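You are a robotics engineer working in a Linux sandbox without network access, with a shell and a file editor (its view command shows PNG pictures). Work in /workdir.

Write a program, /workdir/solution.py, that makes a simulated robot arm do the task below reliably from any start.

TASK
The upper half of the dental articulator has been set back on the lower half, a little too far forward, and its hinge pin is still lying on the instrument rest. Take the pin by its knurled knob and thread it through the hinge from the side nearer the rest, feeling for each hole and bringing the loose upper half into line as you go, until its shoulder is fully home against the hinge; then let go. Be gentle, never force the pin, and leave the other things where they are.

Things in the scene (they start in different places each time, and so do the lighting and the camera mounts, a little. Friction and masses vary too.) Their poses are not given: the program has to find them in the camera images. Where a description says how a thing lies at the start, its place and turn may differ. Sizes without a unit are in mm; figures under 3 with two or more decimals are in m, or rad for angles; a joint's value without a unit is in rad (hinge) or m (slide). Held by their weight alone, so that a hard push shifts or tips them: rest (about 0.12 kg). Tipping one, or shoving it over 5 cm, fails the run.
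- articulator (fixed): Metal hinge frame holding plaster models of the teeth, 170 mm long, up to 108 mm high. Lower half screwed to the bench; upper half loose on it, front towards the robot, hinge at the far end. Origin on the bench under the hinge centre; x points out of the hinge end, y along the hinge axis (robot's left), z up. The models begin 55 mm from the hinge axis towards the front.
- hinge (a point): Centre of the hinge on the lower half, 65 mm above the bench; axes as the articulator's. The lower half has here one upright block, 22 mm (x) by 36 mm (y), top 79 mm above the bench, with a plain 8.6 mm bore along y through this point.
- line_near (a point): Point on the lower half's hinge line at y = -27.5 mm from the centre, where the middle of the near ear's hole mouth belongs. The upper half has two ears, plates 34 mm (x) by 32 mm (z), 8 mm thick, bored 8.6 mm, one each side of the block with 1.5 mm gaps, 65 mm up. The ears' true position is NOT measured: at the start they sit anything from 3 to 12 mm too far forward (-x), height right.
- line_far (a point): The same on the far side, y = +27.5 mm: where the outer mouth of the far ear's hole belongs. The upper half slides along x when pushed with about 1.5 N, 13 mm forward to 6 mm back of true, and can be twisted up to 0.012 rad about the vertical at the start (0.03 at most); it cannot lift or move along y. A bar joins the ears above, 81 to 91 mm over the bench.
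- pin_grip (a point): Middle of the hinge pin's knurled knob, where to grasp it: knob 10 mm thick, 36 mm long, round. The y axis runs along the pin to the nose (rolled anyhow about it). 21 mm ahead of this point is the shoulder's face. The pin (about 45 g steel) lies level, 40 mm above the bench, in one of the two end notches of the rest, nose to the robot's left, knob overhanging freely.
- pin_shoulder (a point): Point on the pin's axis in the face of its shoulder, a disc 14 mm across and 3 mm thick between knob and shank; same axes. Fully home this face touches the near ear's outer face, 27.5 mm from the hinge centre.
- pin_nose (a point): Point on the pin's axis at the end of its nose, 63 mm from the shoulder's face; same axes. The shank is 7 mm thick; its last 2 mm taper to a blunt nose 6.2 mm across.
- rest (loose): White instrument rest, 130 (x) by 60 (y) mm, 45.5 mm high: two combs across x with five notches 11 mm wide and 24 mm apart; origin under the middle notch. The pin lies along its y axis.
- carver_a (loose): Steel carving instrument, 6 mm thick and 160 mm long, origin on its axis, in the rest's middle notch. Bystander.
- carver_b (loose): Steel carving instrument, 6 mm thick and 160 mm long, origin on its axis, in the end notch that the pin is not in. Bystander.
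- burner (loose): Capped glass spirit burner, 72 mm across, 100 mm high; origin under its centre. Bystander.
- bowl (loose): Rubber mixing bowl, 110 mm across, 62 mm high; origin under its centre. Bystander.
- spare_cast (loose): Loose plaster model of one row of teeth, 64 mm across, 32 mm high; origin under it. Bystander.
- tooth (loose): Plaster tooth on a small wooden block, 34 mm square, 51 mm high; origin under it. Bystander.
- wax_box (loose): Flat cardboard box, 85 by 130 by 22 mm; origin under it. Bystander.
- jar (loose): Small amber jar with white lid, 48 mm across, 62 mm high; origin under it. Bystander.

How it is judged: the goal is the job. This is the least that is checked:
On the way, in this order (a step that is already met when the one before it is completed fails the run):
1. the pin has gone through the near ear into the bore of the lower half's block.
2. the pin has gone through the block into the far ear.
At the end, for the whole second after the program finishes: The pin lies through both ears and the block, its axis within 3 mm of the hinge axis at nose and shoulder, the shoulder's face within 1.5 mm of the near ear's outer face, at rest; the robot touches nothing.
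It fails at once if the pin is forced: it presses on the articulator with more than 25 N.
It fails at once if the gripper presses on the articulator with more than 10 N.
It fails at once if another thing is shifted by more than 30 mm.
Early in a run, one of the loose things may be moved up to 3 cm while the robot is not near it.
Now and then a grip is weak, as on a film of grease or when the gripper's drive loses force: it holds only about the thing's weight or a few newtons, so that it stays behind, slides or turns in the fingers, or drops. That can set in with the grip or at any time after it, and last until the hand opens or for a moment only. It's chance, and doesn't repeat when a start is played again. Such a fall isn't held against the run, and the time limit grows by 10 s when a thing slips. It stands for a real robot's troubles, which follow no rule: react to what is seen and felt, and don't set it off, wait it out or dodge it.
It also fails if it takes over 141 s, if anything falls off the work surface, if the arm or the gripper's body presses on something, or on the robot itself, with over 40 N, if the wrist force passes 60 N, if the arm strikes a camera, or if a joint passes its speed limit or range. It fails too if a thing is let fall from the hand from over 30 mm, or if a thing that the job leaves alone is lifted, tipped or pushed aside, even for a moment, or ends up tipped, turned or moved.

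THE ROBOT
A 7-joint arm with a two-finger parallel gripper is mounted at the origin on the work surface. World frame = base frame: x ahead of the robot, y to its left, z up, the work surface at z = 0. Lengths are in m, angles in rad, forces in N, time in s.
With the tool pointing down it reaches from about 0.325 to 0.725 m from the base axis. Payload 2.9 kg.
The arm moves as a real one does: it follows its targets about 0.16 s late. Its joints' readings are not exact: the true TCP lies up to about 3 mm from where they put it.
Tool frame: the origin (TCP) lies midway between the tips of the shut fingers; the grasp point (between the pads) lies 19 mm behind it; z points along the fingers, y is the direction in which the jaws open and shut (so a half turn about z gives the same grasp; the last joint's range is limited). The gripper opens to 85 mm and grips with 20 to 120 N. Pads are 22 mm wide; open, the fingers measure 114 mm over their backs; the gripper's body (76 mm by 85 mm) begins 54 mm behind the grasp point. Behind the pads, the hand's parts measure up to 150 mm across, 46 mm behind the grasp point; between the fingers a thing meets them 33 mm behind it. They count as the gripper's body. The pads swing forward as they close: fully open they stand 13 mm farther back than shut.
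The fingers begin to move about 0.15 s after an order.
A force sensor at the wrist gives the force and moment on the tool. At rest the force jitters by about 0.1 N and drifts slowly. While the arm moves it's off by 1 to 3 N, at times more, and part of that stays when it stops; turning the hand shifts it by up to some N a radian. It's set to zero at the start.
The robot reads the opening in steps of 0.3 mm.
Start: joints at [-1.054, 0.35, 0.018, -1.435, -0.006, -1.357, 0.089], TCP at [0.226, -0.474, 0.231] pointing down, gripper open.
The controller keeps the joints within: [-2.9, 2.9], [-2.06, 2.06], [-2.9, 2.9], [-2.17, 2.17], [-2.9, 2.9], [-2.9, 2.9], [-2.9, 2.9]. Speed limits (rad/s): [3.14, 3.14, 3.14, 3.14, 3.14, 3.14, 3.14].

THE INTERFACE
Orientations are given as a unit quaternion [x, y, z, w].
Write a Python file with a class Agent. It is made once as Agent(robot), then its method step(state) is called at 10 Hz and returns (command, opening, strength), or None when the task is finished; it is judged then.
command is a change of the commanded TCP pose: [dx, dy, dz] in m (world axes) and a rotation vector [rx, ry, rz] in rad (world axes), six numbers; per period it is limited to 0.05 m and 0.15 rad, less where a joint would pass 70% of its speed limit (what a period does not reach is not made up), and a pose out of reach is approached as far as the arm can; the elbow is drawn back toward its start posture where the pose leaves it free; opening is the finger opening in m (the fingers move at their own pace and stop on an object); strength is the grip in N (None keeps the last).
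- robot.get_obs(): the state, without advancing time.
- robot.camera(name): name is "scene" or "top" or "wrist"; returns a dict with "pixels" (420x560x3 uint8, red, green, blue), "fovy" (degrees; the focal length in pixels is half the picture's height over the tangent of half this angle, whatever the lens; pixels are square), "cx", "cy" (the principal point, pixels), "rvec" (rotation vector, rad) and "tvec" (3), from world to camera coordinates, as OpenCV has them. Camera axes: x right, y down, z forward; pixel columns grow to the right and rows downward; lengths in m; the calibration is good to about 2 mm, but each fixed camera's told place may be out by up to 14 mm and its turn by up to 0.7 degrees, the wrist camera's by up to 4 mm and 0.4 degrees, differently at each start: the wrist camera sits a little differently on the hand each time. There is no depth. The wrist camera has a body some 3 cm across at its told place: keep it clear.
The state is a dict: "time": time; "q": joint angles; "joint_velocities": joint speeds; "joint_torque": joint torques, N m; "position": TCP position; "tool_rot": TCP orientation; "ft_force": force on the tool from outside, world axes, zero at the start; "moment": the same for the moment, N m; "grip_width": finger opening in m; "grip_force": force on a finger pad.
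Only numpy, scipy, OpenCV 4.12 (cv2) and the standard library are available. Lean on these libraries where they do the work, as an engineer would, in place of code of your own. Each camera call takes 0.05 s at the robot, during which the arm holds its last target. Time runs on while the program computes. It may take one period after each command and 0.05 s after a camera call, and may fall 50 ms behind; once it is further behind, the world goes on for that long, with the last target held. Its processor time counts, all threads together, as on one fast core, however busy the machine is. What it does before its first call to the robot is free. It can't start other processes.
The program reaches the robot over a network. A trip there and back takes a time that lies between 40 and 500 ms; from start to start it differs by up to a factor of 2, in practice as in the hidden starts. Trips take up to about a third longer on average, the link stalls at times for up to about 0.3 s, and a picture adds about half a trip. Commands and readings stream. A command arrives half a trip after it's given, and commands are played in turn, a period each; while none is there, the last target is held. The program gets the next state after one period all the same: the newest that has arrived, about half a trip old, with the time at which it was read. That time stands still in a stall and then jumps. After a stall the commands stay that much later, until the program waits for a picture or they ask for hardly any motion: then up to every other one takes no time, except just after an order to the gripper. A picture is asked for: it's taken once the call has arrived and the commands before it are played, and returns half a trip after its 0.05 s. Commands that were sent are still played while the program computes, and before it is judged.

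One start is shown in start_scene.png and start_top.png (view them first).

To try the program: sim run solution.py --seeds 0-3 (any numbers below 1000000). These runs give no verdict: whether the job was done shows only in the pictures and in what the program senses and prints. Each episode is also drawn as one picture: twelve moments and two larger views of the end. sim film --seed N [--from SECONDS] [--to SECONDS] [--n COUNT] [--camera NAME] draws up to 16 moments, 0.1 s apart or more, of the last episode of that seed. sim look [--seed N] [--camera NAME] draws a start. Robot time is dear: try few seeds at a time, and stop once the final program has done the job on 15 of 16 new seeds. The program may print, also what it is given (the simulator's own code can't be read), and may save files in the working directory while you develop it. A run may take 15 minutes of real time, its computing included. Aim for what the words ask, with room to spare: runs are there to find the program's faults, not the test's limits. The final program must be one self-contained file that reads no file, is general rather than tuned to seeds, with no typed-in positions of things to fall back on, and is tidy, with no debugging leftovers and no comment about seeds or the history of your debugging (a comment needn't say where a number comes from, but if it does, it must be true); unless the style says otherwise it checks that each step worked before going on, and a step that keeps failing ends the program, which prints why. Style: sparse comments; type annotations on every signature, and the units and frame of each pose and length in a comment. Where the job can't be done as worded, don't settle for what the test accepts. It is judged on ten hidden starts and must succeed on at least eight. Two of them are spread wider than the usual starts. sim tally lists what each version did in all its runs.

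View /workdir/start_scene.png

View /workdir/start_top.png

```bash
cd /workdir; ls -la; sim --help; sim run --help; sim film --help; sim look --help; nproc; python3 -c "import cv2,scipy,numpy;print(cv2.__version__,scipy.__version__,numpy.__version__)"
```

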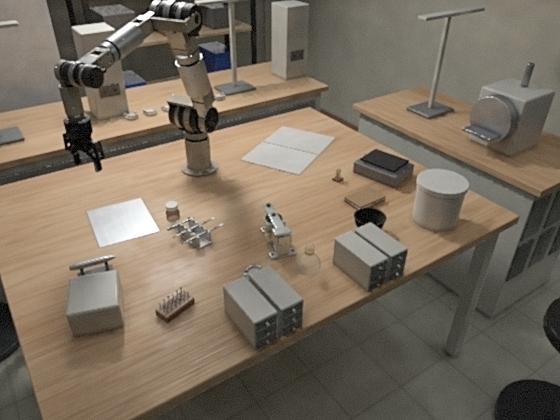

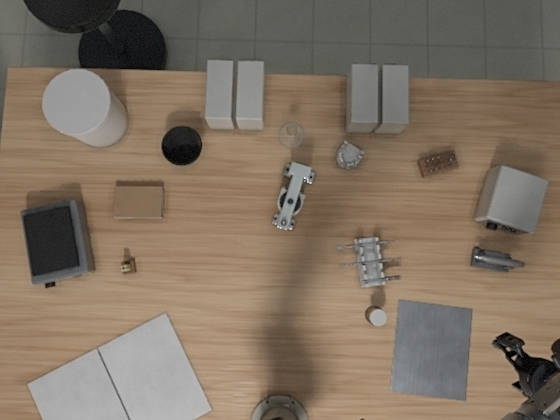

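```text
total 652
drwxr-xr-x  3 agent agent   4096 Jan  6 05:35 .
drwxr-xr-x 23 root  root    4096 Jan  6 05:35 ..
drwxr-xr-x  2 agent agent   4096 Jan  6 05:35 pics
-rw-r--r--  1 agent agent 357173 Jan  1  1970 start_scene.png
-rw-r--r--  1 agent agent 292827 Jan  1  1970 start_top.png
usage: sim [-h] {run,look,film,tally} ...

positional arguments:
  {run,look,film,tally}

options:
  -h, --help            show this help message and exit
usage: sim run [-h] [--seeds SEEDS] [--film] program

positional arguments:
  program

options:
  -h, --help     show this help message and exit
  --seeds SEEDS
  --film
usage: sim film [-h] [--seed SEED] [--from START] [--to STOP] [--n N]
                [--camera CAMERA]

options:
  -h, --help       show this help message and exit
  --seed SEED
  --from START
  --to STOP
  --n N
  --camera CAMERA
usage: sim look [-h] [--seed SEED] [--camera CAMERA]

options:
  -h, --help       show this help message and exit
  --seed SEED
  --camera CAMERA
4
4.12.0 1.16.1 2.3.5
```

```bash
cd /workdir; for s in 0 1 2 3 4 5; do sim look --seed $s --camera top; done; sim look --seed 0 --camera wrist;  sim look --seed 0 --camera scene; ls -la pics; sim tally
```

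```text
picture: /workdir/pics/look_1.png
picture: /workdir/pics/look_2.png
picture: /workdir/pics/look_3.png
picture: /workdir/pics/look_4.png
picture: /workdir/pics/look_5.png
picture: /workdir/pics/look_6.png
picture: /workdir/pics/look_7.png
picture: /workdir/pics/look_8.png
total 2456
drwxr-xr-x 2 agent agent   4096 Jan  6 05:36 .
drwxr-xr-x 3 agent agent   4096 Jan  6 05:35 ..
-rw-r--r-- 1 agent agent 291177 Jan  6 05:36 look_1.png
-rw-r--r-- 1 agent agent 291929 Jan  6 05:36 look_2.png
-rw-r--r-- 1 agent agent 291396 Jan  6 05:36 look_3.png
-rw-r--r-- 1 agent agent 289522 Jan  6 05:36 look_4.png
-rw-r--r-- 1 agent agent 290699 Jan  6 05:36 look_5.png
-rw-r--r-- 1 agent agent 291645 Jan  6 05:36 look_6.png
-rw-r--r-- 1 agent agent 392355 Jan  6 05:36 look_7.png
-rw-r--r-- 1 agent agent 351269 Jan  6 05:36 look_8.png
no runs yet
```

```bash
cd /workdir; python3 -c "
import cv2,numpy as np
im=[cv2.imread(f'pics/look_{i}.png') for i in range(1,7)]
print(im[0].shape)
cv2.imwrite('m.png',np.vstack([np.hstack(im[:3]),np.hstack(im[3:])]))
"
```

View /workdir/m.png

View /workdir/pics/look_7.png

```text
(420, 560, 3)
```

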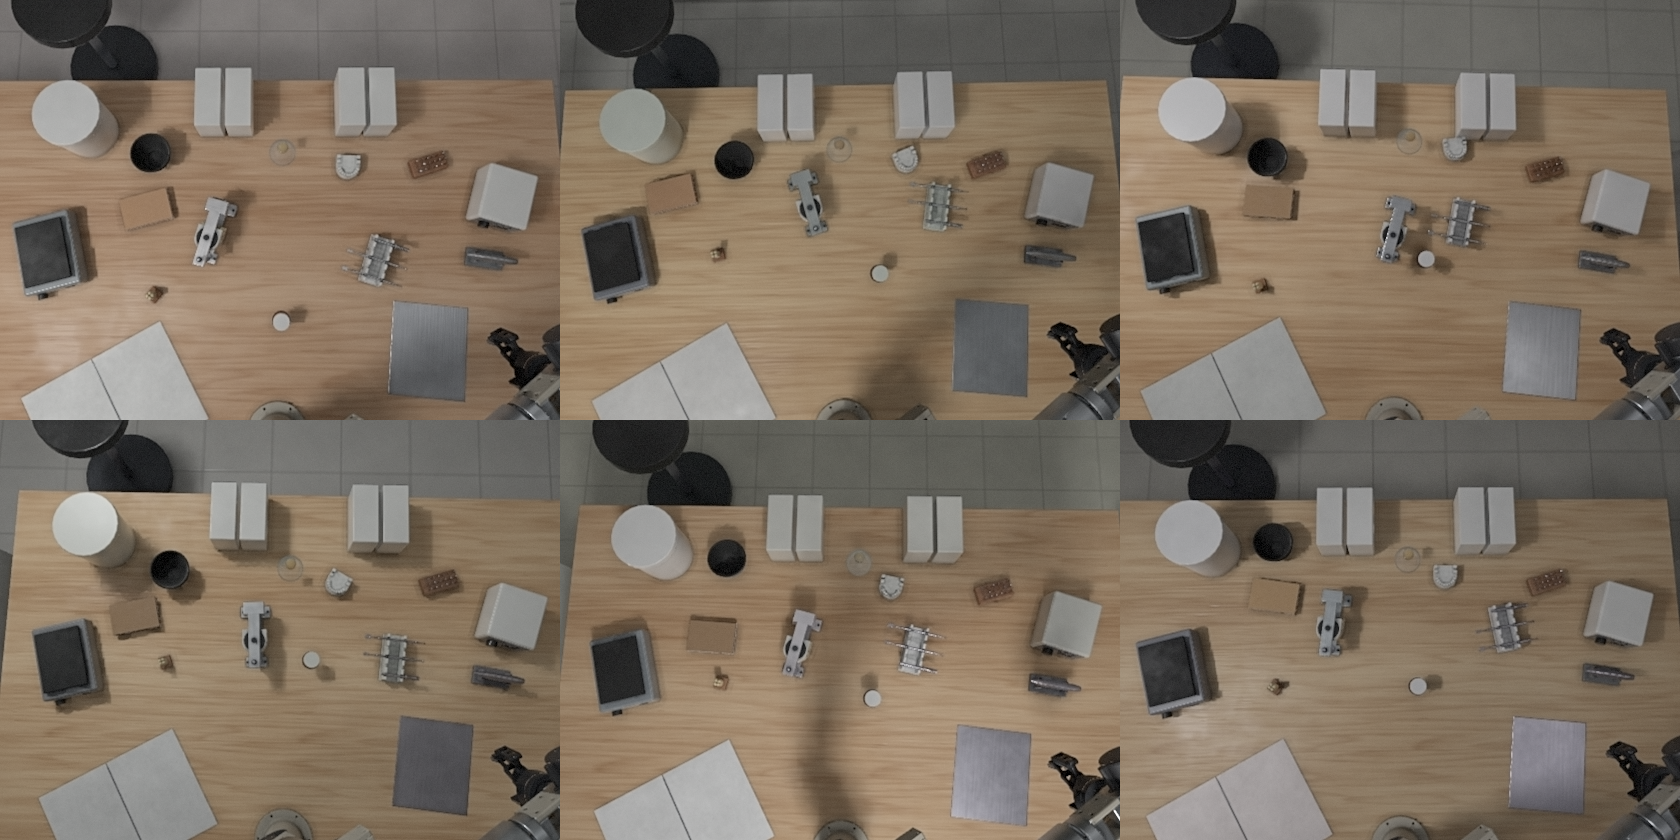

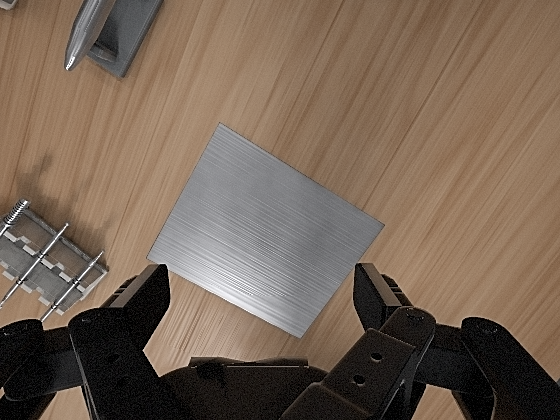

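```bash
cd /workdir; mkdir -p d; cat > e0.py <<'E'
import numpy as np, pickle, time
from scipy.spatial.transform import Rotation as R
np.set_printoptions(precision=4,suppress=True)
class Agent:
    def __init__(s,robot):
        s.r=robot
    def step(s,st):
        print(st)
        out={}
        for n in ('top','scene','wrist'):
            c=s.r.camera(n); out[n]=c
            Rc=R.from_rotvec(c['rvec']).as_matrix(); p=-Rc.T@c['tvec']
            print(n,c['fovy'],c['cx'],c['cy'],p,Rc.T, s.r.get_obs()['time'], c.keys())
        Rt=R.from_quat(st['tool_rot']).as_matrix()
        print(Rt, Rt.T@(p-st['position']), Rt.T@Rc.T)
        pickle.dump(out,open('d/e0_%d.pkl'%(time.time()*1000%1e8),'wb'))
        return None
E
sim run e0.py --seeds 0; ls d
```

```text
seed 0: ran (3.31 s)
  peaks (forces smoothed over 0.04 s; joint_speed as a share of its limit): {'wrist_N': 0.01, 'joint_speed': 0.0}
  printed:
    {'time': 0.0, 'q': array([-1.057 ,  0.3498,  0.0223, -1.4413, -0.0062, -1.3568,  0.0905]), 'joint_velocities': array([-0.0008, -0.0014, -0.0007, -0.    , -0.0003,  0.0015,  0.0001]), 'joint_torque': array([ -0.0154, -35.0199,  -1.495 ,  12.3115,  -2.0885,  -0.0436,
             0.015 ]), 'position': array([ 0.2258, -0.4715,  0.2285]), 'tool_rot': array([ 0.8459, -0.5334, -0.0024, -0.0021]), 'ft_force': array([0., 0., 0.]), 'moment': array([-0.0035, -0.0023, -0.0052]), 'grip_force': 0.0, 'grip_width': 0.085536}
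    top 51.257078516235175 277.8548306224598 206.9653886116224 [0.4246 0.0005 1.2014] [[-0.013  -0.9904  0.1379]
     [-0.9999  0.0127 -0.003 ]
     [ 0.0012 -0.138  -0.9904]] 0.45 dict_keys(['pixels', 'fovy', 'cx', 'cy', 'rvec', 'tvec'])
    scene 47.43415195989946 277.10938988850086 215.06664049520808 [ 1.6105 -0.727   0.9646] [[ 0.5763  0.4672 -0.6705]
     [ 0.8172 -0.3241  0.4766]
     [ 0.0053 -0.8226 -0.5686]] 1.1583 dict_keys(['pixels', 'fovy', 'cx', 'cy', 'rvec', 'tvec'])
    wrist 68.86152527764948 279.52609922827315 210.56127653309534 [ 0.2463 -0.5379  0.3714] [[-0.9023 -0.4151 -0.1161]
     [-0.4311  0.8687  0.244 ]
     [-0.0005  0.2702 -0.9628]] 1.775 dict_keys(['pixels', 'fovy', 'cx', 'cy', 'rvec', 'tvec'])
    [[ 0.431  -0.9024 -0.0018]
     [-0.9023 -0.431   0.0062]
     [-0.0064 -0.0011 -1.    ]] [ 0.0678  0.0099 -0.1433] [[ 0.0001 -0.9645 -0.2641]
     [ 1.     -0.0001  0.0006]
     [-0.0006 -0.2641  0.9645]]
1 run
e0_13807601.pkl
```

```bash
cd /workdir; cat > e1.py <<'E'
import numpy as np, pickle, time
from scipy.spatial.transform import Rotation as R
np.set_printoptions(precision=4,suppress=True,linewidth=200)
def back(c,uv,z):
    f=210/np.tan(np.radians(c['fovy'])/2); Rc=R.from_rotvec(c['rvec']).as_matrix(); p=-Rc.T@c['tvec']
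    d=Rc.T@np.array([(uv[0]-c['cx'])/f,(uv[1]-c['cy'])/f,1]); return p+d*(z-p[2])/d[2]
def tool(yaw,tilt=0):
    return R.from_euler('z',yaw)*R.from_euler('x',np.pi)*R.from_euler('y',tilt)
class Agent:
    def __init__(s,robot):
        s.r=robot; s.g=s.run(); s.shots=[]; s.log=[]; s.open=.085
    def step(s,st):
        s.st=st; s.log.append(st)
        return next(s.g,None)
    def move(s,p,r,v=.25,w=1.0):
        p0,r0=s.p,s.R; rv=(r*r0.inv()).as_rotvec()
        n=int(max(np.linalg.norm(p-p0)/v,np.linalg.norm(rv)/w)*15)+3
        for i in range(1,n+1):
            a=i/n; a=a*a*(3-2*a)
            pn=p0+a*(p-p0); rn=R.from_rotvec(a*rv)*r0
            c=np.r_[pn-s.p,(rn*s.R.inv()).as_rotvec()]; s.p,s.R=pn,rn
            yield c,s.open,None
        for i in range(8): yield np.zeros(6),s.open,None
    def shot(s,name='wrist'):
        c=s.r.camera(name); c['st']=s.r.get_obs(); c['name']=name; s.shots.append(c)
        print(len(s.shots)-1,c['st']['time'],c['st']['position']-s.p,(R.from_quat(c['st']['tool_rot'])*s.R.inv()).as_rotvec(),c['st']['q'],c['st']['ft_force'])
        return c
    def run(s):
        s.p=s.st['position'].copy(); s.R=R.from_quat(s.st['tool_rot'])
        c=s.shot('top')
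        H=back(c,(221,207),.09); F=back(c,(205,260),.09); C=back(c,(378,258),.04)
        ya=np.arctan2(*(H-F)[1::-1]); print(H,F,C,ya)
        yr=-.27
        def at(T,yaw,tilt,dist):
            r=tool(yaw,tilt); ax=r.apply([-.264,0,.9645]); cam=T-ax*dist
            return cam-r.apply([.068,.01,-.143]),r
        yield from s.move(*at(C,yr,0,.28)); s.shot()
        yield from s.move(*at(C,yr+np.pi/2,0,.28)); s.shot()
        yield from s.move(*at(C,yr+np.pi/2,.26,.2)); s.shot()
        yield from s.move(s.p+[0,0,.08],s.R)
        H[2]=.065
        yield from s.move(*at(H,ya+np.pi/2,0,.28)); s.shot()
        yield from s.move(*at(H,ya+np.pi/2,.26,.21)); s.shot()
        yield from s.move(*at(H,ya+np.pi/2,.8,.21)); s.shot()
        yield from s.move(*at(H,ya+np.pi/2,.26,.28))
        yield from s.move(*at(H,ya,.26,.23)); s.shot()
        yield from s.move(*at(H,ya,-.3,.23)); s.shot()
        yield from s.move(*at(H,ya,.26,.28))
        yield from s.move(*at(H,ya-np.pi/2,-.2,.22)); s.shot()
        yield from s.move(*at(H,ya-np.pi/2,-.55,.19)); s.shot()
        pickle.dump((s.shots,s.log),open('d/e1.pkl','wb'))
E
sim run e1.py --seeds 0; python3 -c "
import pickle,cv2,numpy as np
sh,log=pickle.load(open('d/e1.pkl','rb'))
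im=[c['pixels'][...,::-1] for c in sh[1:]]
while len(im)%3: im.append(im[0]*0)
cv2.imwrite('m.png',np.vstack([np.hstack(im[i:i+3]) for i in range(0,len(im),3)]))
"
```

View /workdir/m.png

```text
seed 0: ran (40.18 s)
  peaks (forces smoothed over 0.04 s; joint_speed as a share of its limit): {'wrist_N': 2.89, 'joint_speed': 0.37}
  printed:
    0 0.45 [-0.     -0.      0.0001] [-0.0002  0.      0.0001] [-1.057   0.3497  0.0222 -1.4413 -0.0063 -1.3568  0.0904] [ 0.0397 -0.0691  0.0421]
    [0.5812 0.1428 0.09  ] [0.4468 0.1825 0.09  ] [ 0.4471 -0.2653  0.04  ] -0.2869713861526644
    1 4.1667 [ 0.0006 -0.0022  0.0027] [-0.0029 -0.0059  0.0004] [-0.5454  0.3644  0.1496 -1.5777 -0.0575 -1.1972 -0.1152] [-0.7581  0.0583 -0.1447]
    2 8.2833 [ 0.0004 -0.002   0.0038] [ 0.0046 -0.0043  0.0004] [-0.5672  0.3344  0.1525 -1.6162 -0.0472 -1.193  -1.7068] [-0.4213 -0.5779 -0.0522]
    3 10.5583 [-0.0005 -0.0039  0.0027] [ 0.0056 -0.0029 -0.0041] [-0.7676  0.5231  0.1478 -1.5681  0.1919 -1.1564 -2.0191] [-0.515  -0.5966 -0.01  ]
    4 16.5417 [ 0.0006 -0.0022  0.0027] [ 0.0055 -0.0029  0.0002] [ 0.2159  0.5017  0.1723 -1.3038 -0.0806 -1.3384 -0.8984] [-0.6012 -0.5301 -0.0163]
    5 18.7583 [ 0.0006 -0.0044  0.0027] [ 0.0056 -0.0026 -0.0038] [ 0.0407  0.4629  0.1459 -1.5604  0.2041 -1.0119 -1.2114] [-0.5679 -0.6463  0.0597]
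    6 21.3583 [ 0.     -0.0018  0.0024] [ 0.006  -0.0018  0.0001] [-0.4067  0.5325  0.2875 -1.7139  0.821  -0.982  -1.9467] [-0.4767 -0.3253  0.0089]
    7 27.45 [ 0.001  -0.0021  0.0017] [-0.0039 -0.0047 -0.0002] [ 0.6101  0.4578 -0.2221 -1.6126 -0.0981 -0.8817  0.7618] [-0.2019  0.0546 -0.0346]
    8 30.15 [ 0.0025 -0.0057  0.0028] [-0.0027 -0.0071 -0.0058] [ 0.1698  0.8203  0.1353 -0.908   0.0566 -1.6659  0.5659] [-0.3939 -0.6151  0.3284]
    9 36.4 [ 0.0006 -0.0022  0.0027] [-0.0057  0.0029  0.0003] [ 0.2373  0.5555 -0.0477 -1.3757  0.218  -1.1299  1.9702] [0.3911 0.0809 0.2105]
    10 38.675 [ 0.001  -0.0041  0.0025] [-0.0046  0.0034 -0.0034] [-0.0777  0.5239  0.1366 -1.5531  0.554  -0.9605  1.598 ] [0.2699 0.1682 0.105 ]
seed 0 drawn, picture: /workdir/pics/film_2_0.png
1 run
```

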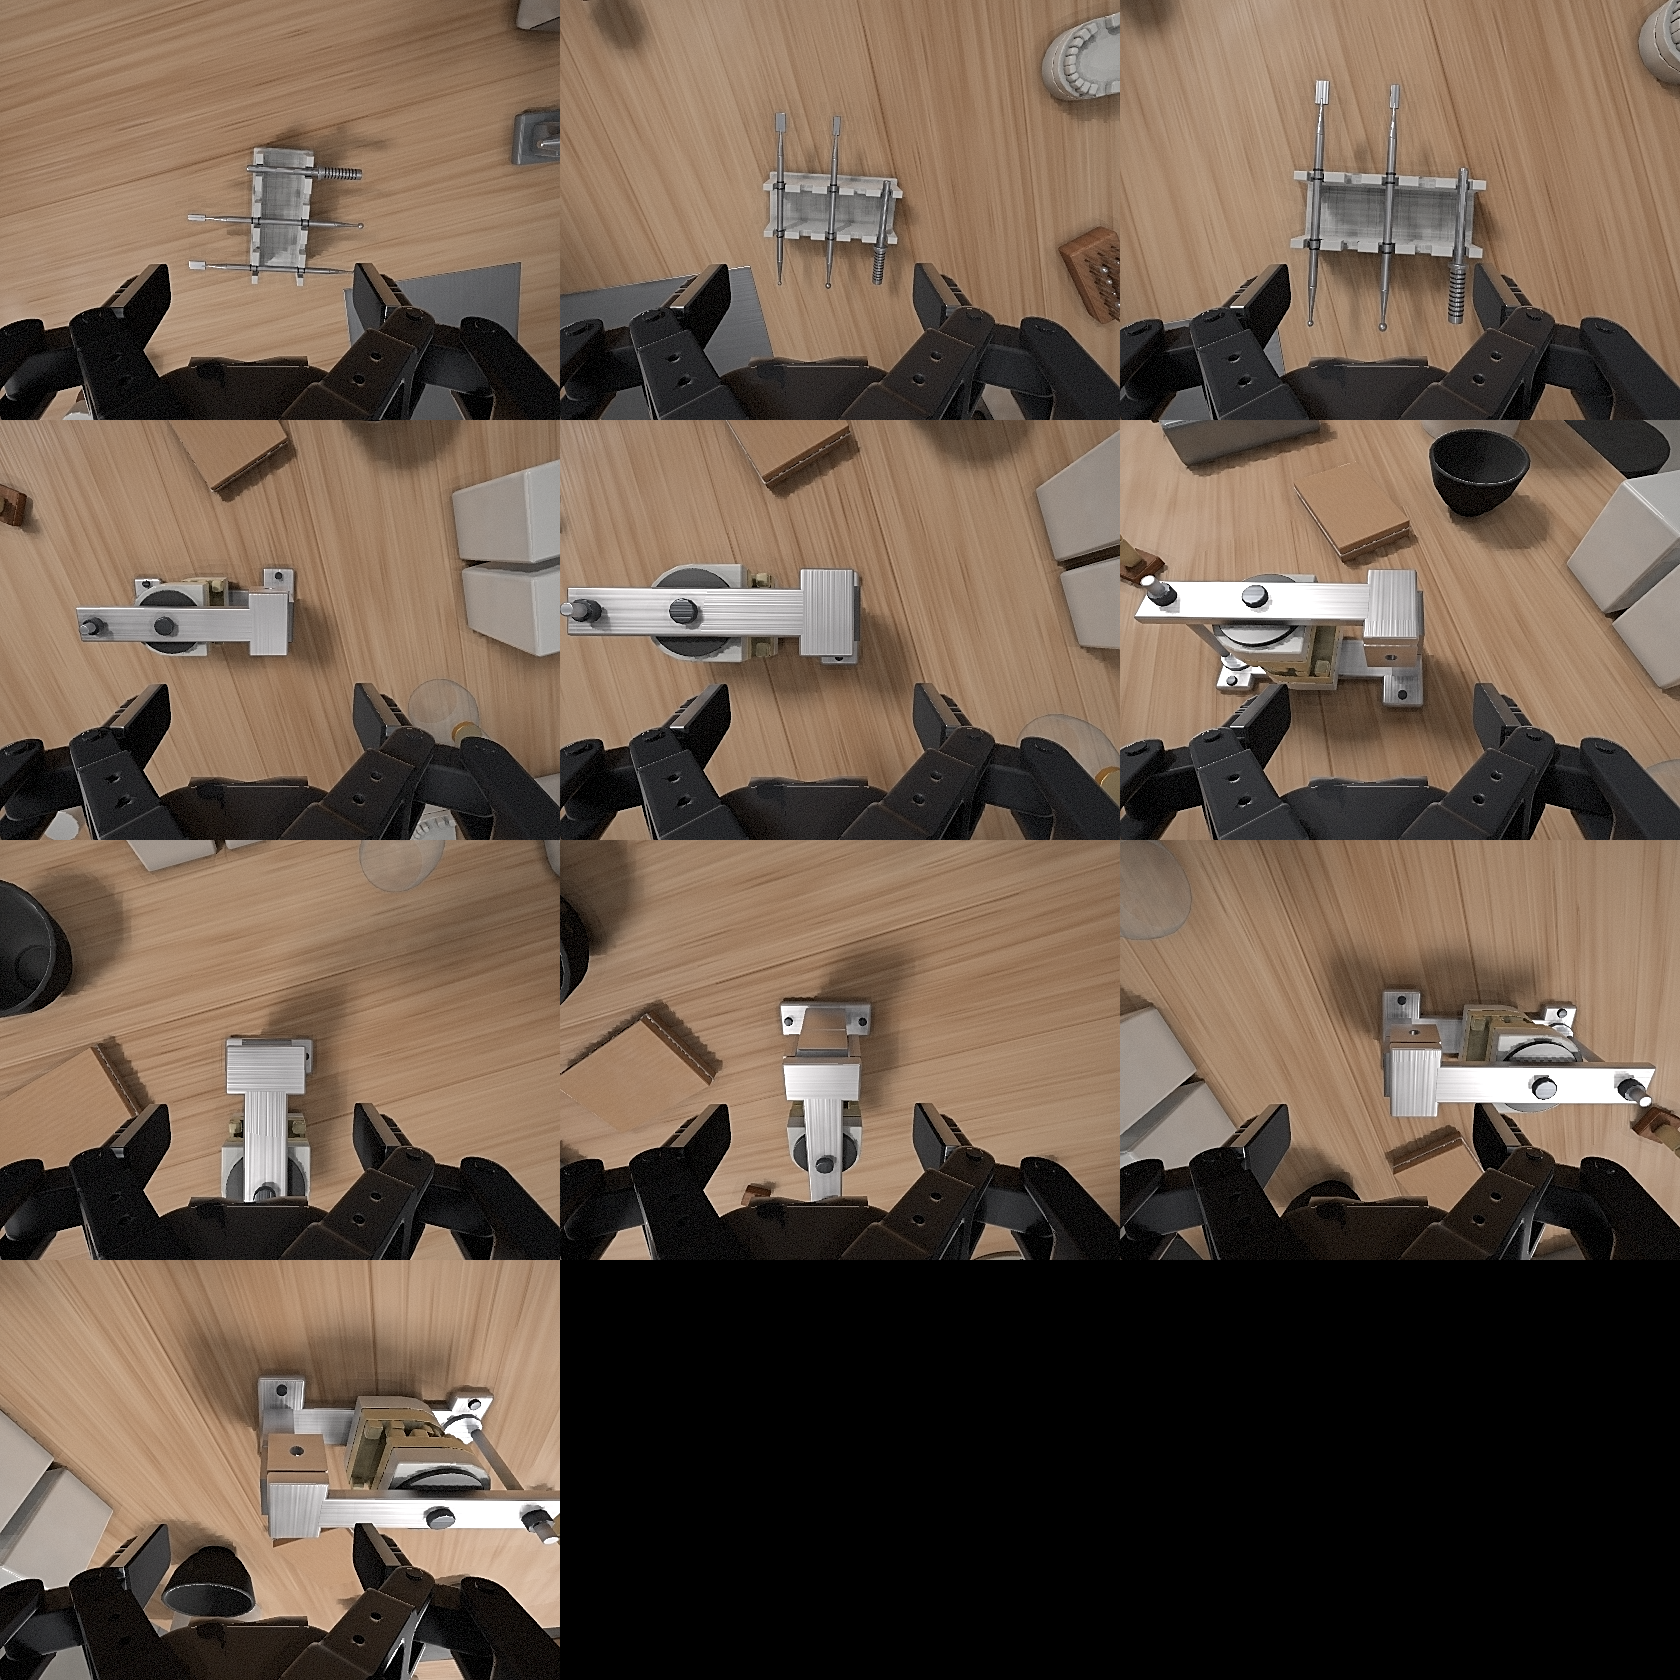

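```bash
cd /workdir; python3 -c "
import pickle,cv2,numpy as np
np.set_printoptions(precision=4,suppress=True,linewidth=200)
sh,log=pickle.load(open('d/e1.pkl','rb'))
def cr(i,x,y,w=280,h=200,k=3): return cv2.resize(sh[i]['pixels'][y:y+h,x:x+w,::-1],None,fx=k,fy=k,interpolation=cv2.INTER_CUBIC)
cv2.imwrite('m.png',np.vstack([np.hstack([cr(3,140,140),cr(4,50,100)]),np.hstack([cr(6,50,120),cr(5,60,100)]),np.hstack([cr(10,220,100),cr(8,120,130)])]))
for s in log[:130]: print(round(s['time'],2),s['position'],s['ft_force'])
from scipy.spatial.transform import Rotation as R
for c in sh[1:]:
  Rc=R.from_rotvec(c['rvec']).as_matrix(); p=-Rc.T@c['tvec'];st=c['st'];Rt=R.from_quat(st['tool_rot']).as_matrix()
  print(Rt.T@(p-st['position']),R.from_matrix(Rt.T@Rc.T).as_rotvec())
"
```

View /workdir/m.png

```text
0.0 [ 0.2258 -0.4715  0.2285] [0. 0. 0.]
0.57 [ 0.2258 -0.4716  0.2286] [-0.01   -0.0148 -0.1168]
0.66 [ 0.2257 -0.4716  0.2286] [-0.0876 -0.0407 -0.0076]
0.78 [ 0.2258 -0.4715  0.2286] [-0.1038  0.0502 -0.0216]
0.87 [ 0.2258 -0.4716  0.2286] [-0.0228 -0.0608 -0.1149]
0.94 [ 0.2257 -0.4715  0.2286] [-0.0612 -0.1995  0.0188]
1.08 [ 0.2258 -0.4715  0.2291] [-0.1012  0.0706 -0.0885]
1.18 [ 0.2282 -0.4709  0.2303] [-0.0301 -0.5273  0.2759]
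1.26 [ 0.2318 -0.4681  0.2297] [-0.7664 -0.337   0.1285]
1.35 [ 0.2385 -0.4621  0.228 ] [-0.5779  0.2127 -0.7707]
1.47 [ 0.2493 -0.4524  0.2252] [-0.1961 -0.152  -0.2224]
1.55 [ 0.2583 -0.4442  0.2229] [-0.4493  0.3751  0.0309]
1.66 [ 0.2713 -0.4323  0.2194] [-0.0009  0.0769  0.2071]
1.74 [ 0.2822 -0.4222  0.2166] [ 0.087   0.2696 -0.0254]
1.87 [ 0.2998 -0.4059  0.2118] [ 0.0452 -0.0336 -0.1168]
1.98 [ 0.3172 -0.3897  0.2072] [-0.2717 -0.2398 -0.077 ]
2.05 [ 0.3273 -0.3802  0.2045] [ 0.7488  0.2297 -0.1386]
2.17 [ 0.3445 -0.3641  0.2005] [-0.6418  0.1211 -0.4685]
2.27 [ 0.3595 -0.35    0.1971] [-0.0674  0.3385  0.1416]
2.37 [ 0.372  -0.3385  0.1951] [-0.9242  0.0389 -0.5117]
2.44 [ 0.3827 -0.3287  0.1927] [-0.2914  0.7278 -0.6667]
2.58 [ 0.4011 -0.3114  0.1866] [-0.6957 -0.1104  0.1544]
2.65 [ 0.4105 -0.3022  0.1832] [-0.0075  0.0313 -0.0634]
2.77 [ 0.4229 -0.2888  0.1778] [ 0.4004  1.0764 -0.8623]
2.87 [ 0.4318 -0.2787  0.1737] [-0.5878 -0.1622 -0.2845]
2.92 [ 0.4373 -0.2742  0.1726] [ 0.4819  0.0818 -0.3637]
3.08 [ 0.4484 -0.2653  0.1708] [-0.0341  0.5568  0.0729]
3.14 [ 0.4519 -0.2623  0.1702] [-0.3577 -0.1479 -0.1864]
3.23 [ 0.4551 -0.2594  0.1698] [ 0.0021  0.1991 -0.2678]
3.37 [ 0.4557 -0.26    0.1699] [-0.6175 -0.293   0.0005]
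3.48 [ 0.4557 -0.2604  0.1699] [-0.6483 -0.0074 -0.026 ]
4.26 [ 0.4561 -0.2594  0.1698] [-0.5554  0.0445 -0.1557]
4.34 [ 0.4561 -0.2594  0.1698] [-0.6416  0.0951 -0.1383]
4.47 [ 0.4561 -0.2594  0.1698] [-0.6327  0.2223 -0.2058]
4.58 [ 0.4561 -0.2595  0.1698] [-0.673   0.1159 -0.188 ]
4.67 [ 0.4561 -0.2595  0.1698] [-0.6833  0.0731 -0.2613]
4.78 [ 0.456  -0.2594  0.1698] [-0.7239 -0.161  -0.1214]
4.87 [ 0.4559 -0.2594  0.1698] [-0.5711 -0.1478 -0.1029]
4.97 [ 0.4558 -0.2594  0.1698] [-0.5037  0.051  -0.0973]
5.05 [ 0.4558 -0.2594  0.1698] [-0.5205 -0.125  -0.1566]
5.17 [ 0.4558 -0.2594  0.1698] [-0.9012 -0.7381 -0.3539]
5.28 [ 0.4554 -0.2601  0.1698] [-0.5519 -0.5339 -0.1181]
5.37 [ 0.4557 -0.2605  0.1697] [-0.5615 -0.0512  0.1397]
5.47 [ 0.4556 -0.2602  0.1691] [-0.5851 -0.0791  0.0078]
5.58 [ 0.4548 -0.2598  0.1683] [-0.7217 -0.0529  0.1561]
5.63 [ 0.4545 -0.2595  0.1682] [-1.0326  0.1917 -0.1079]
5.76 [ 0.4536 -0.259   0.1681] [-0.4579 -0.4446  0.076 ]
5.88 [ 0.4525 -0.2591  0.1681] [-0.2397 -0.5885  0.2705]
5.97 [ 0.4517 -0.259   0.1681] [ 0.0388 -0.3555  0.6709]
6.05 [ 0.4509 -0.2591  0.1681] [-0.6144 -0.2066  0.0448]
6.15 [ 0.4499 -0.259   0.1682] [-0.6511 -0.1356  0.2557]
6.23 [ 0.4491 -0.259   0.1682] [-1.0144 -0.7581 -0.0045]
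6.38 [ 0.4479 -0.259   0.1682] [-0.1915 -0.4515 -0.2169]
6.47 [ 0.4471 -0.259   0.1682] [-1.0475 -0.6264 -0.0002]
6.57 [ 0.4462 -0.259   0.1682] [-1.1147 -0.9488 -0.2839]
6.67 [ 0.4454 -0.259   0.1682] [ 0.0058 -0.46   -0.1385]
6.78 [ 0.4447 -0.259   0.1682] [-0.7799 -0.6699 -0.2062]
6.88 [ 0.444  -0.259   0.1682] [-0.42   -0.5024  0.3238]
6.96 [ 0.4437 -0.2589  0.1683] [-0.8035 -0.7036  0.1377]
7.06 [ 0.4435 -0.2588  0.1683] [-0.7062 -0.6797  0.0705]
7.17 [ 0.4431 -0.2592  0.1683] [-0.3799 -0.1744  0.5693]
7.27 [ 0.4419 -0.2598  0.1685] [-0.6611 -0.2775 -0.253 ]
7.34 [ 0.441  -0.2599  0.1689] [-0.1613 -0.8907 -0.1644]
7.47 [ 0.4401 -0.26    0.1695] [-0.5202 -0.7699 -0.194 ]
7.56 [ 0.4398 -0.2595  0.1695] [-0.1041 -0.5966 -0.1457]
8.38 [ 0.4395 -0.259   0.1704] [-0.6052 -0.6279  0.1658]
8.47 [ 0.4396 -0.259   0.1701] [-0.5545 -0.6962  0.1991]
8.57 [ 0.4396 -0.2591  0.17  ] [-0.4141 -0.5829  0.0679]
8.68 [ 0.4396 -0.2591  0.1699] [-0.5414 -0.6509  0.0028]
8.78 [ 0.4397 -0.2591  0.1698] [-0.2046 -0.6754  0.1296]
8.85 [ 0.4399 -0.2587  0.1691] [-0.9009 -0.4375  0.0196]
8.93 [ 0.4406 -0.2584  0.1668] [-0.4476 -0.136   0.8385]
9.08 [ 0.439  -0.2637  0.1538] [-1.2555 -0.9212  0.7804]
9.16 [ 0.4379 -0.2674  0.1446] [ 0.0057 -0.2793  0.407 ]
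9.27 [ 0.4354 -0.2745  0.1293] [ 0.3657 -0.7037  0.0649]
9.37 [ 0.4326 -0.2816  0.115 ] [-0.4442 -0.562  -0.2502]
9.45 [ 0.4303 -0.2873  0.1043] [-0.3147 -0.5149  0.249 ]
9.58 [ 0.4241 -0.2978  0.0923] [-0.9451 -1.9247 -0.4552]
9.66 [ 0.4254 -0.2975  0.0893] [-0.6814 -1.8309  0.029 ]
9.78 [ 0.4312 -0.2915  0.0878] [-0.6023 -0.8883 -0.2523]
9.88 [ 0.4334 -0.289   0.0876] [-0.3813 -0.4089  0.0095]
10.66 [ 0.4302 -0.2922  0.087 ] [-0.1037 -0.8338  0.0573]
10.77 [ 0.4306 -0.2916  0.087 ] [-0.5773 -0.6003  0.1474]
10.84 [ 0.4307 -0.2914  0.087 ] [-0.4466 -0.6273 -0.0028]
10.97 [ 0.4308 -0.2912  0.087 ] [-0.4676 -0.6268  0.0271]
11.07 [ 0.4304 -0.2912  0.0872] [-0.6561 -0.5002 -0.4266]
11.14 [ 0.4304 -0.2909  0.0881] [-0.879  -0.7027 -0.1398]
11.27 [ 0.4298 -0.2904  0.0947] [-1.0076 -0.5911 -0.6625]
11.36 [ 0.4303 -0.291   0.1071] [-0.7546 -1.0049 -0.4114]
11.46 [ 0.4309 -0.2914  0.1224] [ 0.0456 -1.1034 -0.4863]
11.57 [ 0.4309 -0.2914  0.1388] [-0.3853 -0.6058  0.0374]
11.66 [ 0.431  -0.2914  0.1498] [-0.3879 -1.0676  0.6764]
11.77 [ 0.4311 -0.2914  0.1601] [-0.5621 -0.9645  0.4082]
11.86 [ 0.4309 -0.2913  0.1642] [-0.6491 -0.7658  0.1592]
11.94 [ 0.4307 -0.2912  0.1657] [-0.0776 -0.5037 -0.1834]
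12.07 [ 0.4306 -0.2912  0.1665] [-0.1746 -0.7525 -0.3489]
12.17 [ 0.4306 -0.2913  0.1667] [-0.3258 -0.646  -0.3872]
12.28 [ 0.4306 -0.2913  0.1668] [-0.3678 -0.5925 -0.3749]
12.38 [ 0.4307 -0.2913  0.167 ] [-0.4445 -0.4444 -0.397 ]
12.42 [ 0.4307 -0.2913  0.167 ] [-0.5386 -0.4761 -0.3845]
12.56 [ 0.4307 -0.2913  0.1671] [-0.3875 -0.5341 -0.2486]
12.67 [ 0.4309 -0.2909  0.1672] [-0.8085 -0.7898 -0.6125]
12.78 [ 0.4325 -0.2888  0.1689] [-0.7441 -0.3502 -0.4169]
12.88 [ 0.4347 -0.284   0.1695] [-0.7617 -0.9297  0.0028]
12.96 [ 0.4365 -0.2775  0.1693] [-0.3486 -1.0544  0.3504]
13.03 [ 0.4385 -0.2707  0.1693] [-0.4455 -1.1367  0.1009]
13.18 [ 0.4432 -0.255   0.1699] [-0.6146 -0.7275  0.2623]
13.26 [ 0.4464 -0.2445  0.1704] [-0.6967 -0.3561 -0.2224]
13.34 [ 0.4499 -0.2333  0.1711] [-0.384  -0.9625 -0.0217]
13.46 [ 0.4554 -0.2158  0.1723] [-0.8168 -0.5139  0.6818]
13.57 [ 0.4621 -0.1953  0.1737] [-0.4889 -0.9264 -0.4722]
13.67 [ 0.4678 -0.178   0.1748] [-0.4114 -0.6403 -0.0399]
13.73 [ 0.4722 -0.1649  0.1757] [-0.8745 -0.526   0.054 ]
13.88 [ 0.4817 -0.1357  0.1775] [-1.184  -0.3785 -0.3145]
13.94 [ 0.4864 -0.1216  0.1784] [-1.4607 -0.7152 -0.1147]
14.07 [ 0.495  -0.0946  0.18  ] [-0.2562 -0.004   0.7848]
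14.18 [ 0.5006 -0.0706  0.1802] [-0.6589 -0.148   0.2901]
14.25 [ 0.504  -0.054   0.1816] [-0.2211 -0.7275 -0.6491]
14.38 [ 0.5133 -0.027   0.1851] [-0.3925 -1.4728  0.3526]
14.46 [ 0.5194 -0.0091  0.1865] [-0.5511 -0.8007 -0.2845]
14.57 [0.5271 0.0156 0.1881] [-0.4636 -0.9142  0.1636]
14.67 [0.5329 0.0345 0.1893] [-0.5867 -0.6089  0.1719]
14.74 [0.5374 0.0497 0.1903] [-0.6346 -0.9773 -0.1203]
14.85 [0.5436 0.0694 0.1915] [-0.9201 -0.5988 -0.5484]
14.97 [0.5502 0.0903 0.1929] [-0.9076 -0.154  -0.1161]
15.07 [0.5549 0.1052 0.1939] [-0.7785 -0.2291  0.4388]
15.17 [0.5591 0.1174 0.1947] [-1.1126  0.1854  0.1608]
15.23 [0.5624 0.1247 0.1949] [-0.139  -0.2165 -0.3036]
15.37 [0.5677 0.1363 0.1948] [-0.2752 -0.8993 -0.242 ]
15.47 [0.5704 0.1432 0.1946] [-0.5733 -0.4873 -0.0958]
[ 0.0678  0.01   -0.1432] [-0.2106 -0.2094  1.5606]
[ 0.068   0.0091 -0.1426] [-0.2087 -0.2109  1.5601]
[ 0.0684  0.0102 -0.1431] [-0.2105 -0.2089  1.5595]
[ 0.0678  0.01   -0.1432] [-0.2107 -0.2096  1.5608]
[ 0.0687  0.0097 -0.143 ] [-0.2096 -0.2095  1.5592]
[ 0.0682  0.01   -0.1432] [-0.2101 -0.2088  1.5594]
[ 0.0687  0.0091 -0.1438] [-0.2078 -0.2091  1.5606]
[ 0.0667  0.0079 -0.1429] [-0.2111 -0.2092  1.5574]
[ 0.0678  0.0099 -0.1426] [-0.2108 -0.2086  1.5609]
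[ 0.0663  0.0105 -0.1426] [-0.2128 -0.2096  1.5589]
```

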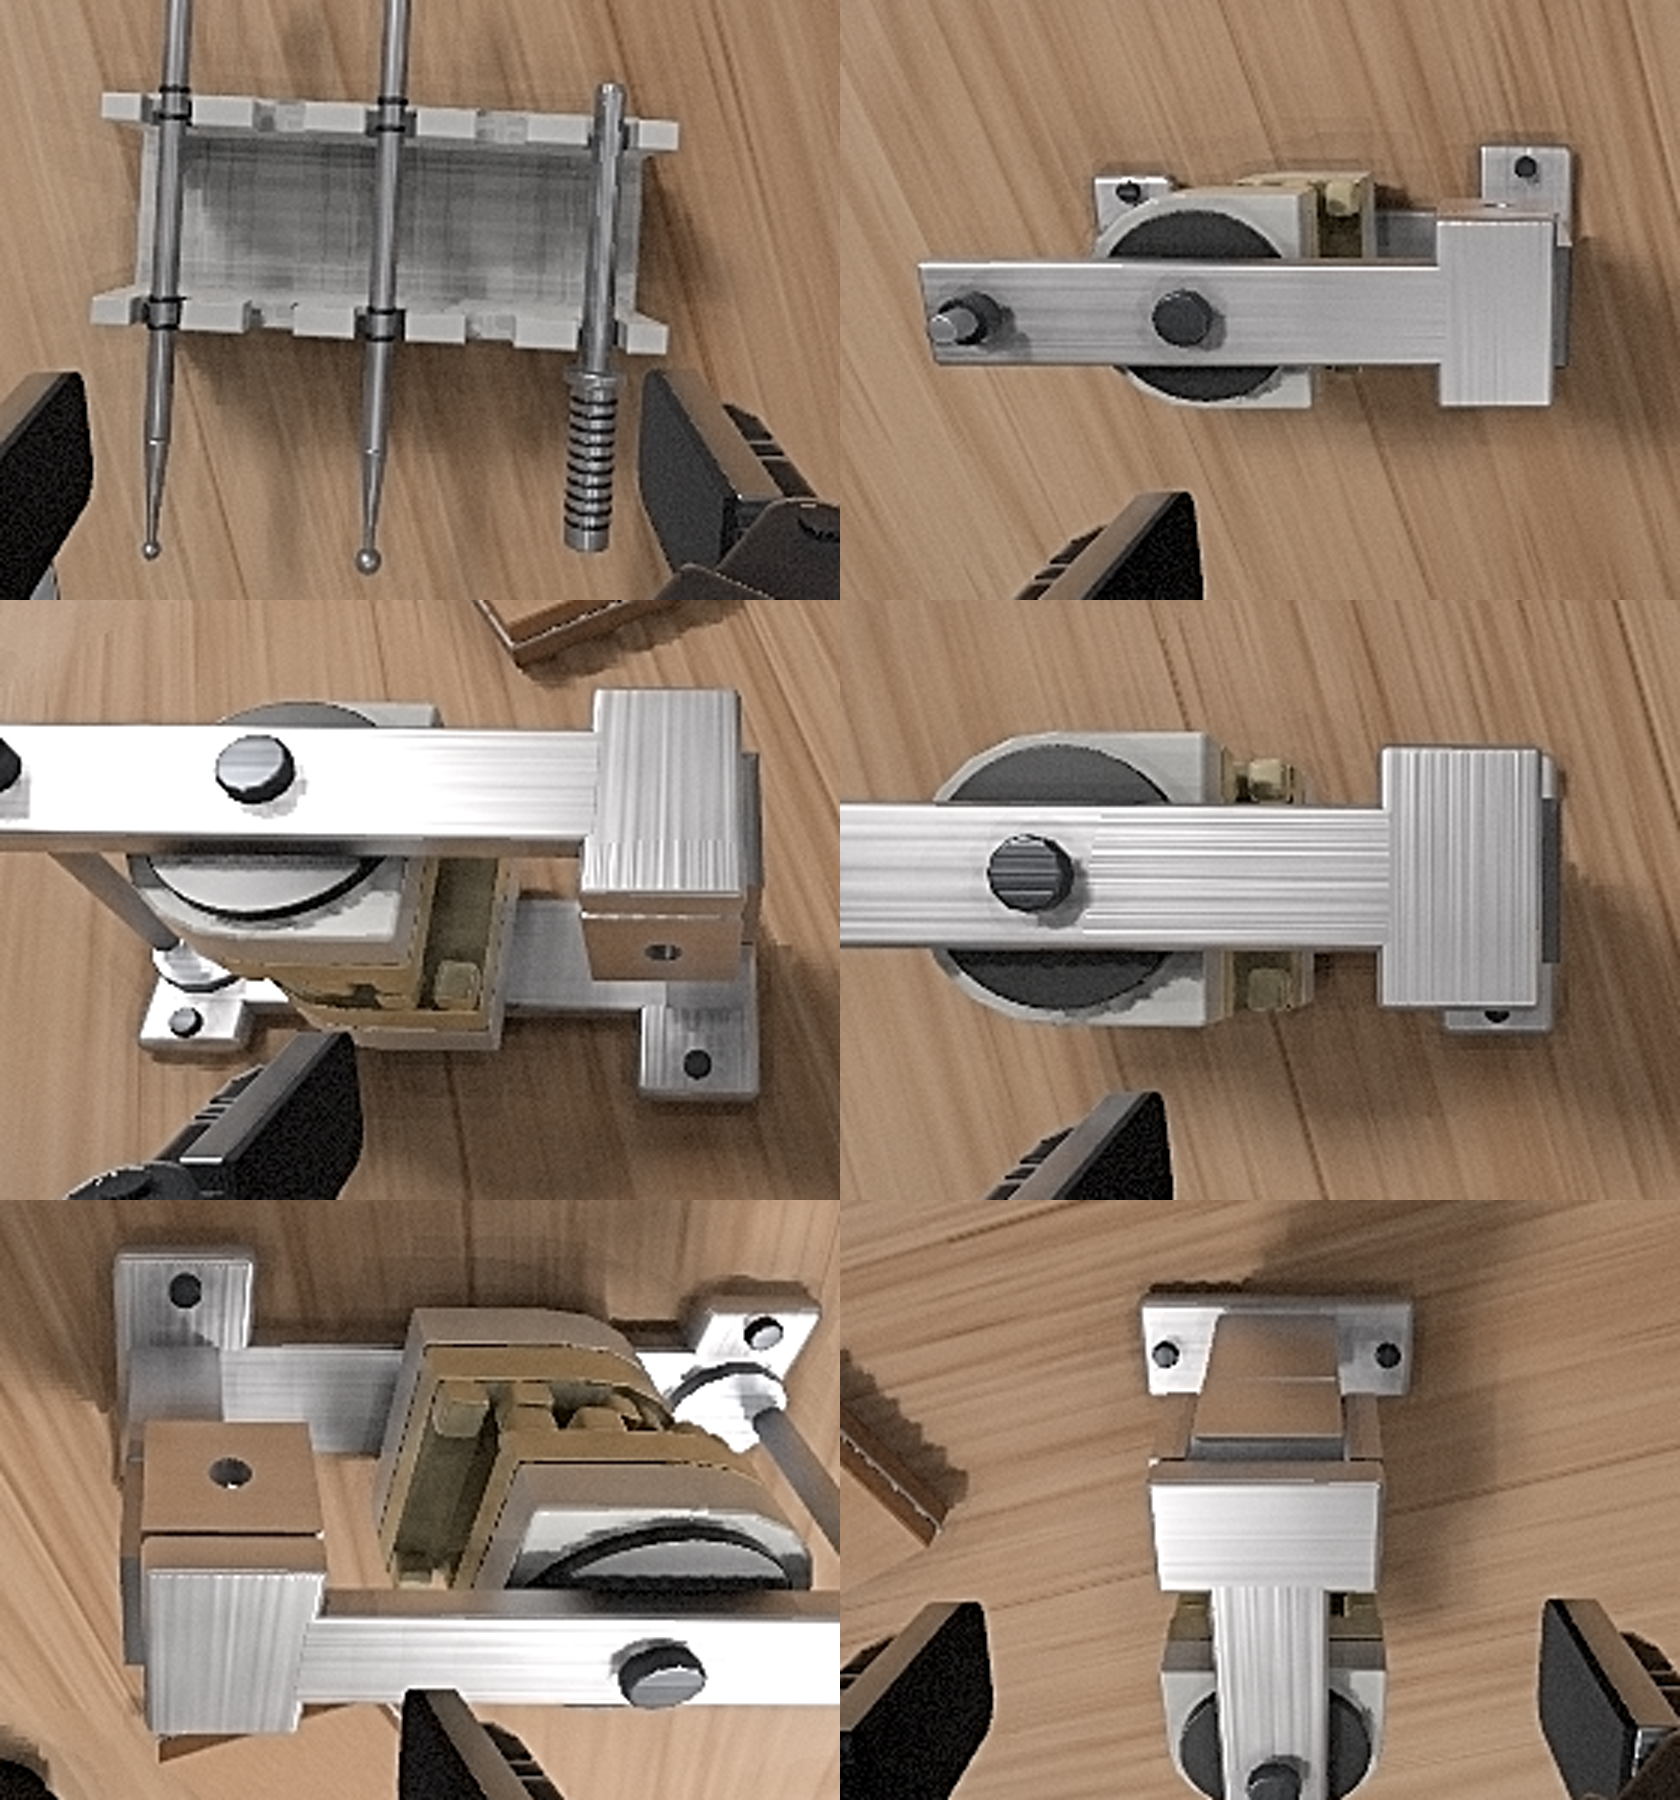

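```bash
cd /workdir; cat > ba0.py <<'E'
import pickle,cv2,numpy as np
from scipy.spatial.transform import Rotation as R
from scipy.optimize import least_squares
np.set_printoptions(precision=4,suppress=True,linewidth=200)
sh,log=pickle.load(open('d/e1.pkl','rb'))
off={4:(50,100,840,0),6:(50,120,0,600),10:(220,100,0,1200),8:(120,130,840,1200),5:(60,100,840,600)}
D=dict(ax=-160,aw=15,az=91,rx0=-17,rx1=17,rw=45,rz=8,sx=0,sy=35,sz=10,fx0=-150,fx1=-120,fw=35,fz=8,tx=-135,ty=28,kx=-90,kz=100,dx=-6,tw=0)
obs={4:[('U',"-17,27.5,91",1438,222),('U',"17,27.5,91",1553,222),('U',"17,-27.5,91",1552,405),('U',"-17,-27.5,91",1442,405),('U',"ax,aw,az",920,265),('U',"ax,-aw,az",935,363),('U',"-17,aw,az",1439,266),('U',"-17,-aw,az",1441,364),
('L',"rx0,rw,rz",1482,147),('L',"rx1,rw,rz",1570,147),('L',"sx,sy,sz",1526,167),('L',"fx0,fw,fz",1095,178),('L',"fx1,fw,fz",1170,178),('L',"tx,ty,sz",1129,190),('U',"kx,0,kz",1181,318)],
6:[('U',"-17,27.5,91",596,690),('U',"17,27.5,91",738,690),('U',"17,-27.5,91",741,890),('U',"-17,-27.5,91",583,890),('U',"0,-27.5,65",663,951),('U',"-17,-27.5,49",592,980),('U',"17,-27.5,49",741,980),('L',"rx0,-rw,rz",641,1088),('L',"rx1,-rw,rz",757,1088),('L',"sx,-sy,sz",697,1063),('L',"fx0,-fw,fz",140,1040),('L',"fx1,-fw,fz",238,1040),('L',"tx,-ty,sz",186,1020),('U',"kx,0,kz",254,765),('U',"-17,aw,az",594,731),('U',"-17,-aw,az",586,836)],
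10:[('L',"rx1,-rw,rz",116,1256),('L',"rx0,-rw,rz",252,1256),('L',"sx,-sy,sz",185,1291),('U',"0,-27.5,65",230,1472),('U',"17,-27.5,49",146,1423),('U',"-17,-27.5,49",310,1423),('U',"17,-27.5,91",148,1572),('U',"-17,-27.5,91",325,1572),('U',"17,27.5,91",146,1732),('U',"-17,27.5,91",296,1732),('L',"fx1,-fw,fz",710,1299),('L',"fx0,-fw,fz",820,1299),('L',"tx,-ty,sz",765,1335),('U',"kx,0,kz",663,1683)],
8:[('L',"rx1,rw,rz",1142,1300),('L',"rx1,-rw,rz",1413,1300),('L',"rx0,rw,rz",1148,1393),('L',"rx0,-rw,rz",1410,1393),('L',"sx,sy,sz",1166,1355),('L',"sx,-sy,sz",1388,1355),('U',"17,27.5,91",1150,1484),('U',"17,-27.5,91",1380,1484),('U',"-17,27.5,91",1158,1590),('U',"-17,-27.5,91",1374,1590)],
5:[('U',"-17,27.5,91",1383,748),('U',"17,27.5,91",1539,748),('U',"17,-27.5,91",1539,1006),('U',"-17,-27.5,91",1381,1006),('U',"kx,0,kz",1029,873),('U',"-17,aw,az",1383,805),('U',"-17,-aw,az",1383,946),('L',"rx0,-rw,rz",1445,1031),('L',"rx1,-rw,rz",1552,1031)]}
K=[k for k in D if k!='sx']
def res(x):
    d=dict(D); d.update(zip(K,x[11:])); r=[]
    for i,o in obs.items():
        c=sh[i]; f=210/np.tan(np.radians(c['fovy'])/2)
        for b,e,X,Y in o:
            p=np.array(eval(e,{},d),float)
            if b=='U': p=R.from_euler('z',d['tw']).apply(p)+[d['dx'],0,0]
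            p=R.from_euler('z',x[3]).apply(p)+x[:3]
            q=R.from_rotvec(c['rvec']).apply(p)+c['tvec']*1000
            q=R.from_rotvec(x[7:10]).apply(q)+x[4:7]; n=q[:2]/q[2]; n=n*(1+x[10]*n@n)
            a=off[i]; r+=list(n*f+[c['cx'],c['cy']]-[a[0]+(X-a[2]+.5)/3-.5,a[1]+(Y-a[3]+.5)/3-.5])
    return np.array(r)
s=least_squares(res,np.r_[570,145,0,-.29,np.zeros(7),[D[k] for k in K]],x_scale='jac')
print(s.x[:11],dict(zip(K,s.x[11:].round(2).tolist())),s.fun.std()); print(s.fun.round(1))
E
python3 ba0.py
```

```text
[585.1337 152.9644  -1.4677  -0.3051   3.5914   2.6853   6.595    0.0035  -0.0097  -0.008    0.0762] {'ax': -157.0, 'aw': 14.4, 'az': 91.66, 'rx0': -15.78, 'rx1': 16.49, 'rw': 42.11, 'rz': 5.67, 'sy': 35.34, 'sz': 9.63, 'fx0': -157.36, 'fx1': -130.85, 'fw': 27.08, 'fz': 0.66, 'tx': -142.03, 'ty': 23.66, 'kx': -87.01, 'kz': 96.65, 'dx': -8.27, 'tw': 0.01} 1.0745491451203102
[ 0.9 -0.8  3.5 -0.5  2.7  0.8  0.7  0.7 -0.5 -1.   0.5  0.4  0.8  0.3  0.7  0.4  1.2 -0.5  1.6 -0.1  1.  -0.3  0.1  0.3  0.2  0.9  0.3  0.7  1.5  0.6 -2.  -0.1 -1.5  0.2 -0.5  0.8 -2.6  0.6 -0.9
 -1.2  0.1 -1.3 -3.5 -1.2 -1.7  0.4 -1.6  0.7 -1.3 -0.6 -0.6  1.2 -0.9  1.1 -0.9  0.1 -1.3  0.1 -2.5  0.1 -2.4  0.3  0.4  0.8  0.5  1.2  0.6  0.9  0.2  1.6  0.9  1.1 -1.7  1.  -0.4  0.3  1.4  0.2
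  1.2 -0.7  0.6 -1.  -0.6  0.8 -0.5  0.3 -0.5 -0.6  0.3 -0.1 -1.1 -0.9  0.2 -0.   0.  -1.  -1.1 -0.4 -0.8 -1.   0.6 -0.4 -0.4 -2.4  1.6 -2.4  0.9 -0.6  1.6 -0.8  0.3 -0.6  2.  -0.3  1.7  0.2  0.9
  0.2  0.4 -0.   0.2  1.   0.2 -0.4  0.4 -0.1  0.   0.1]
```

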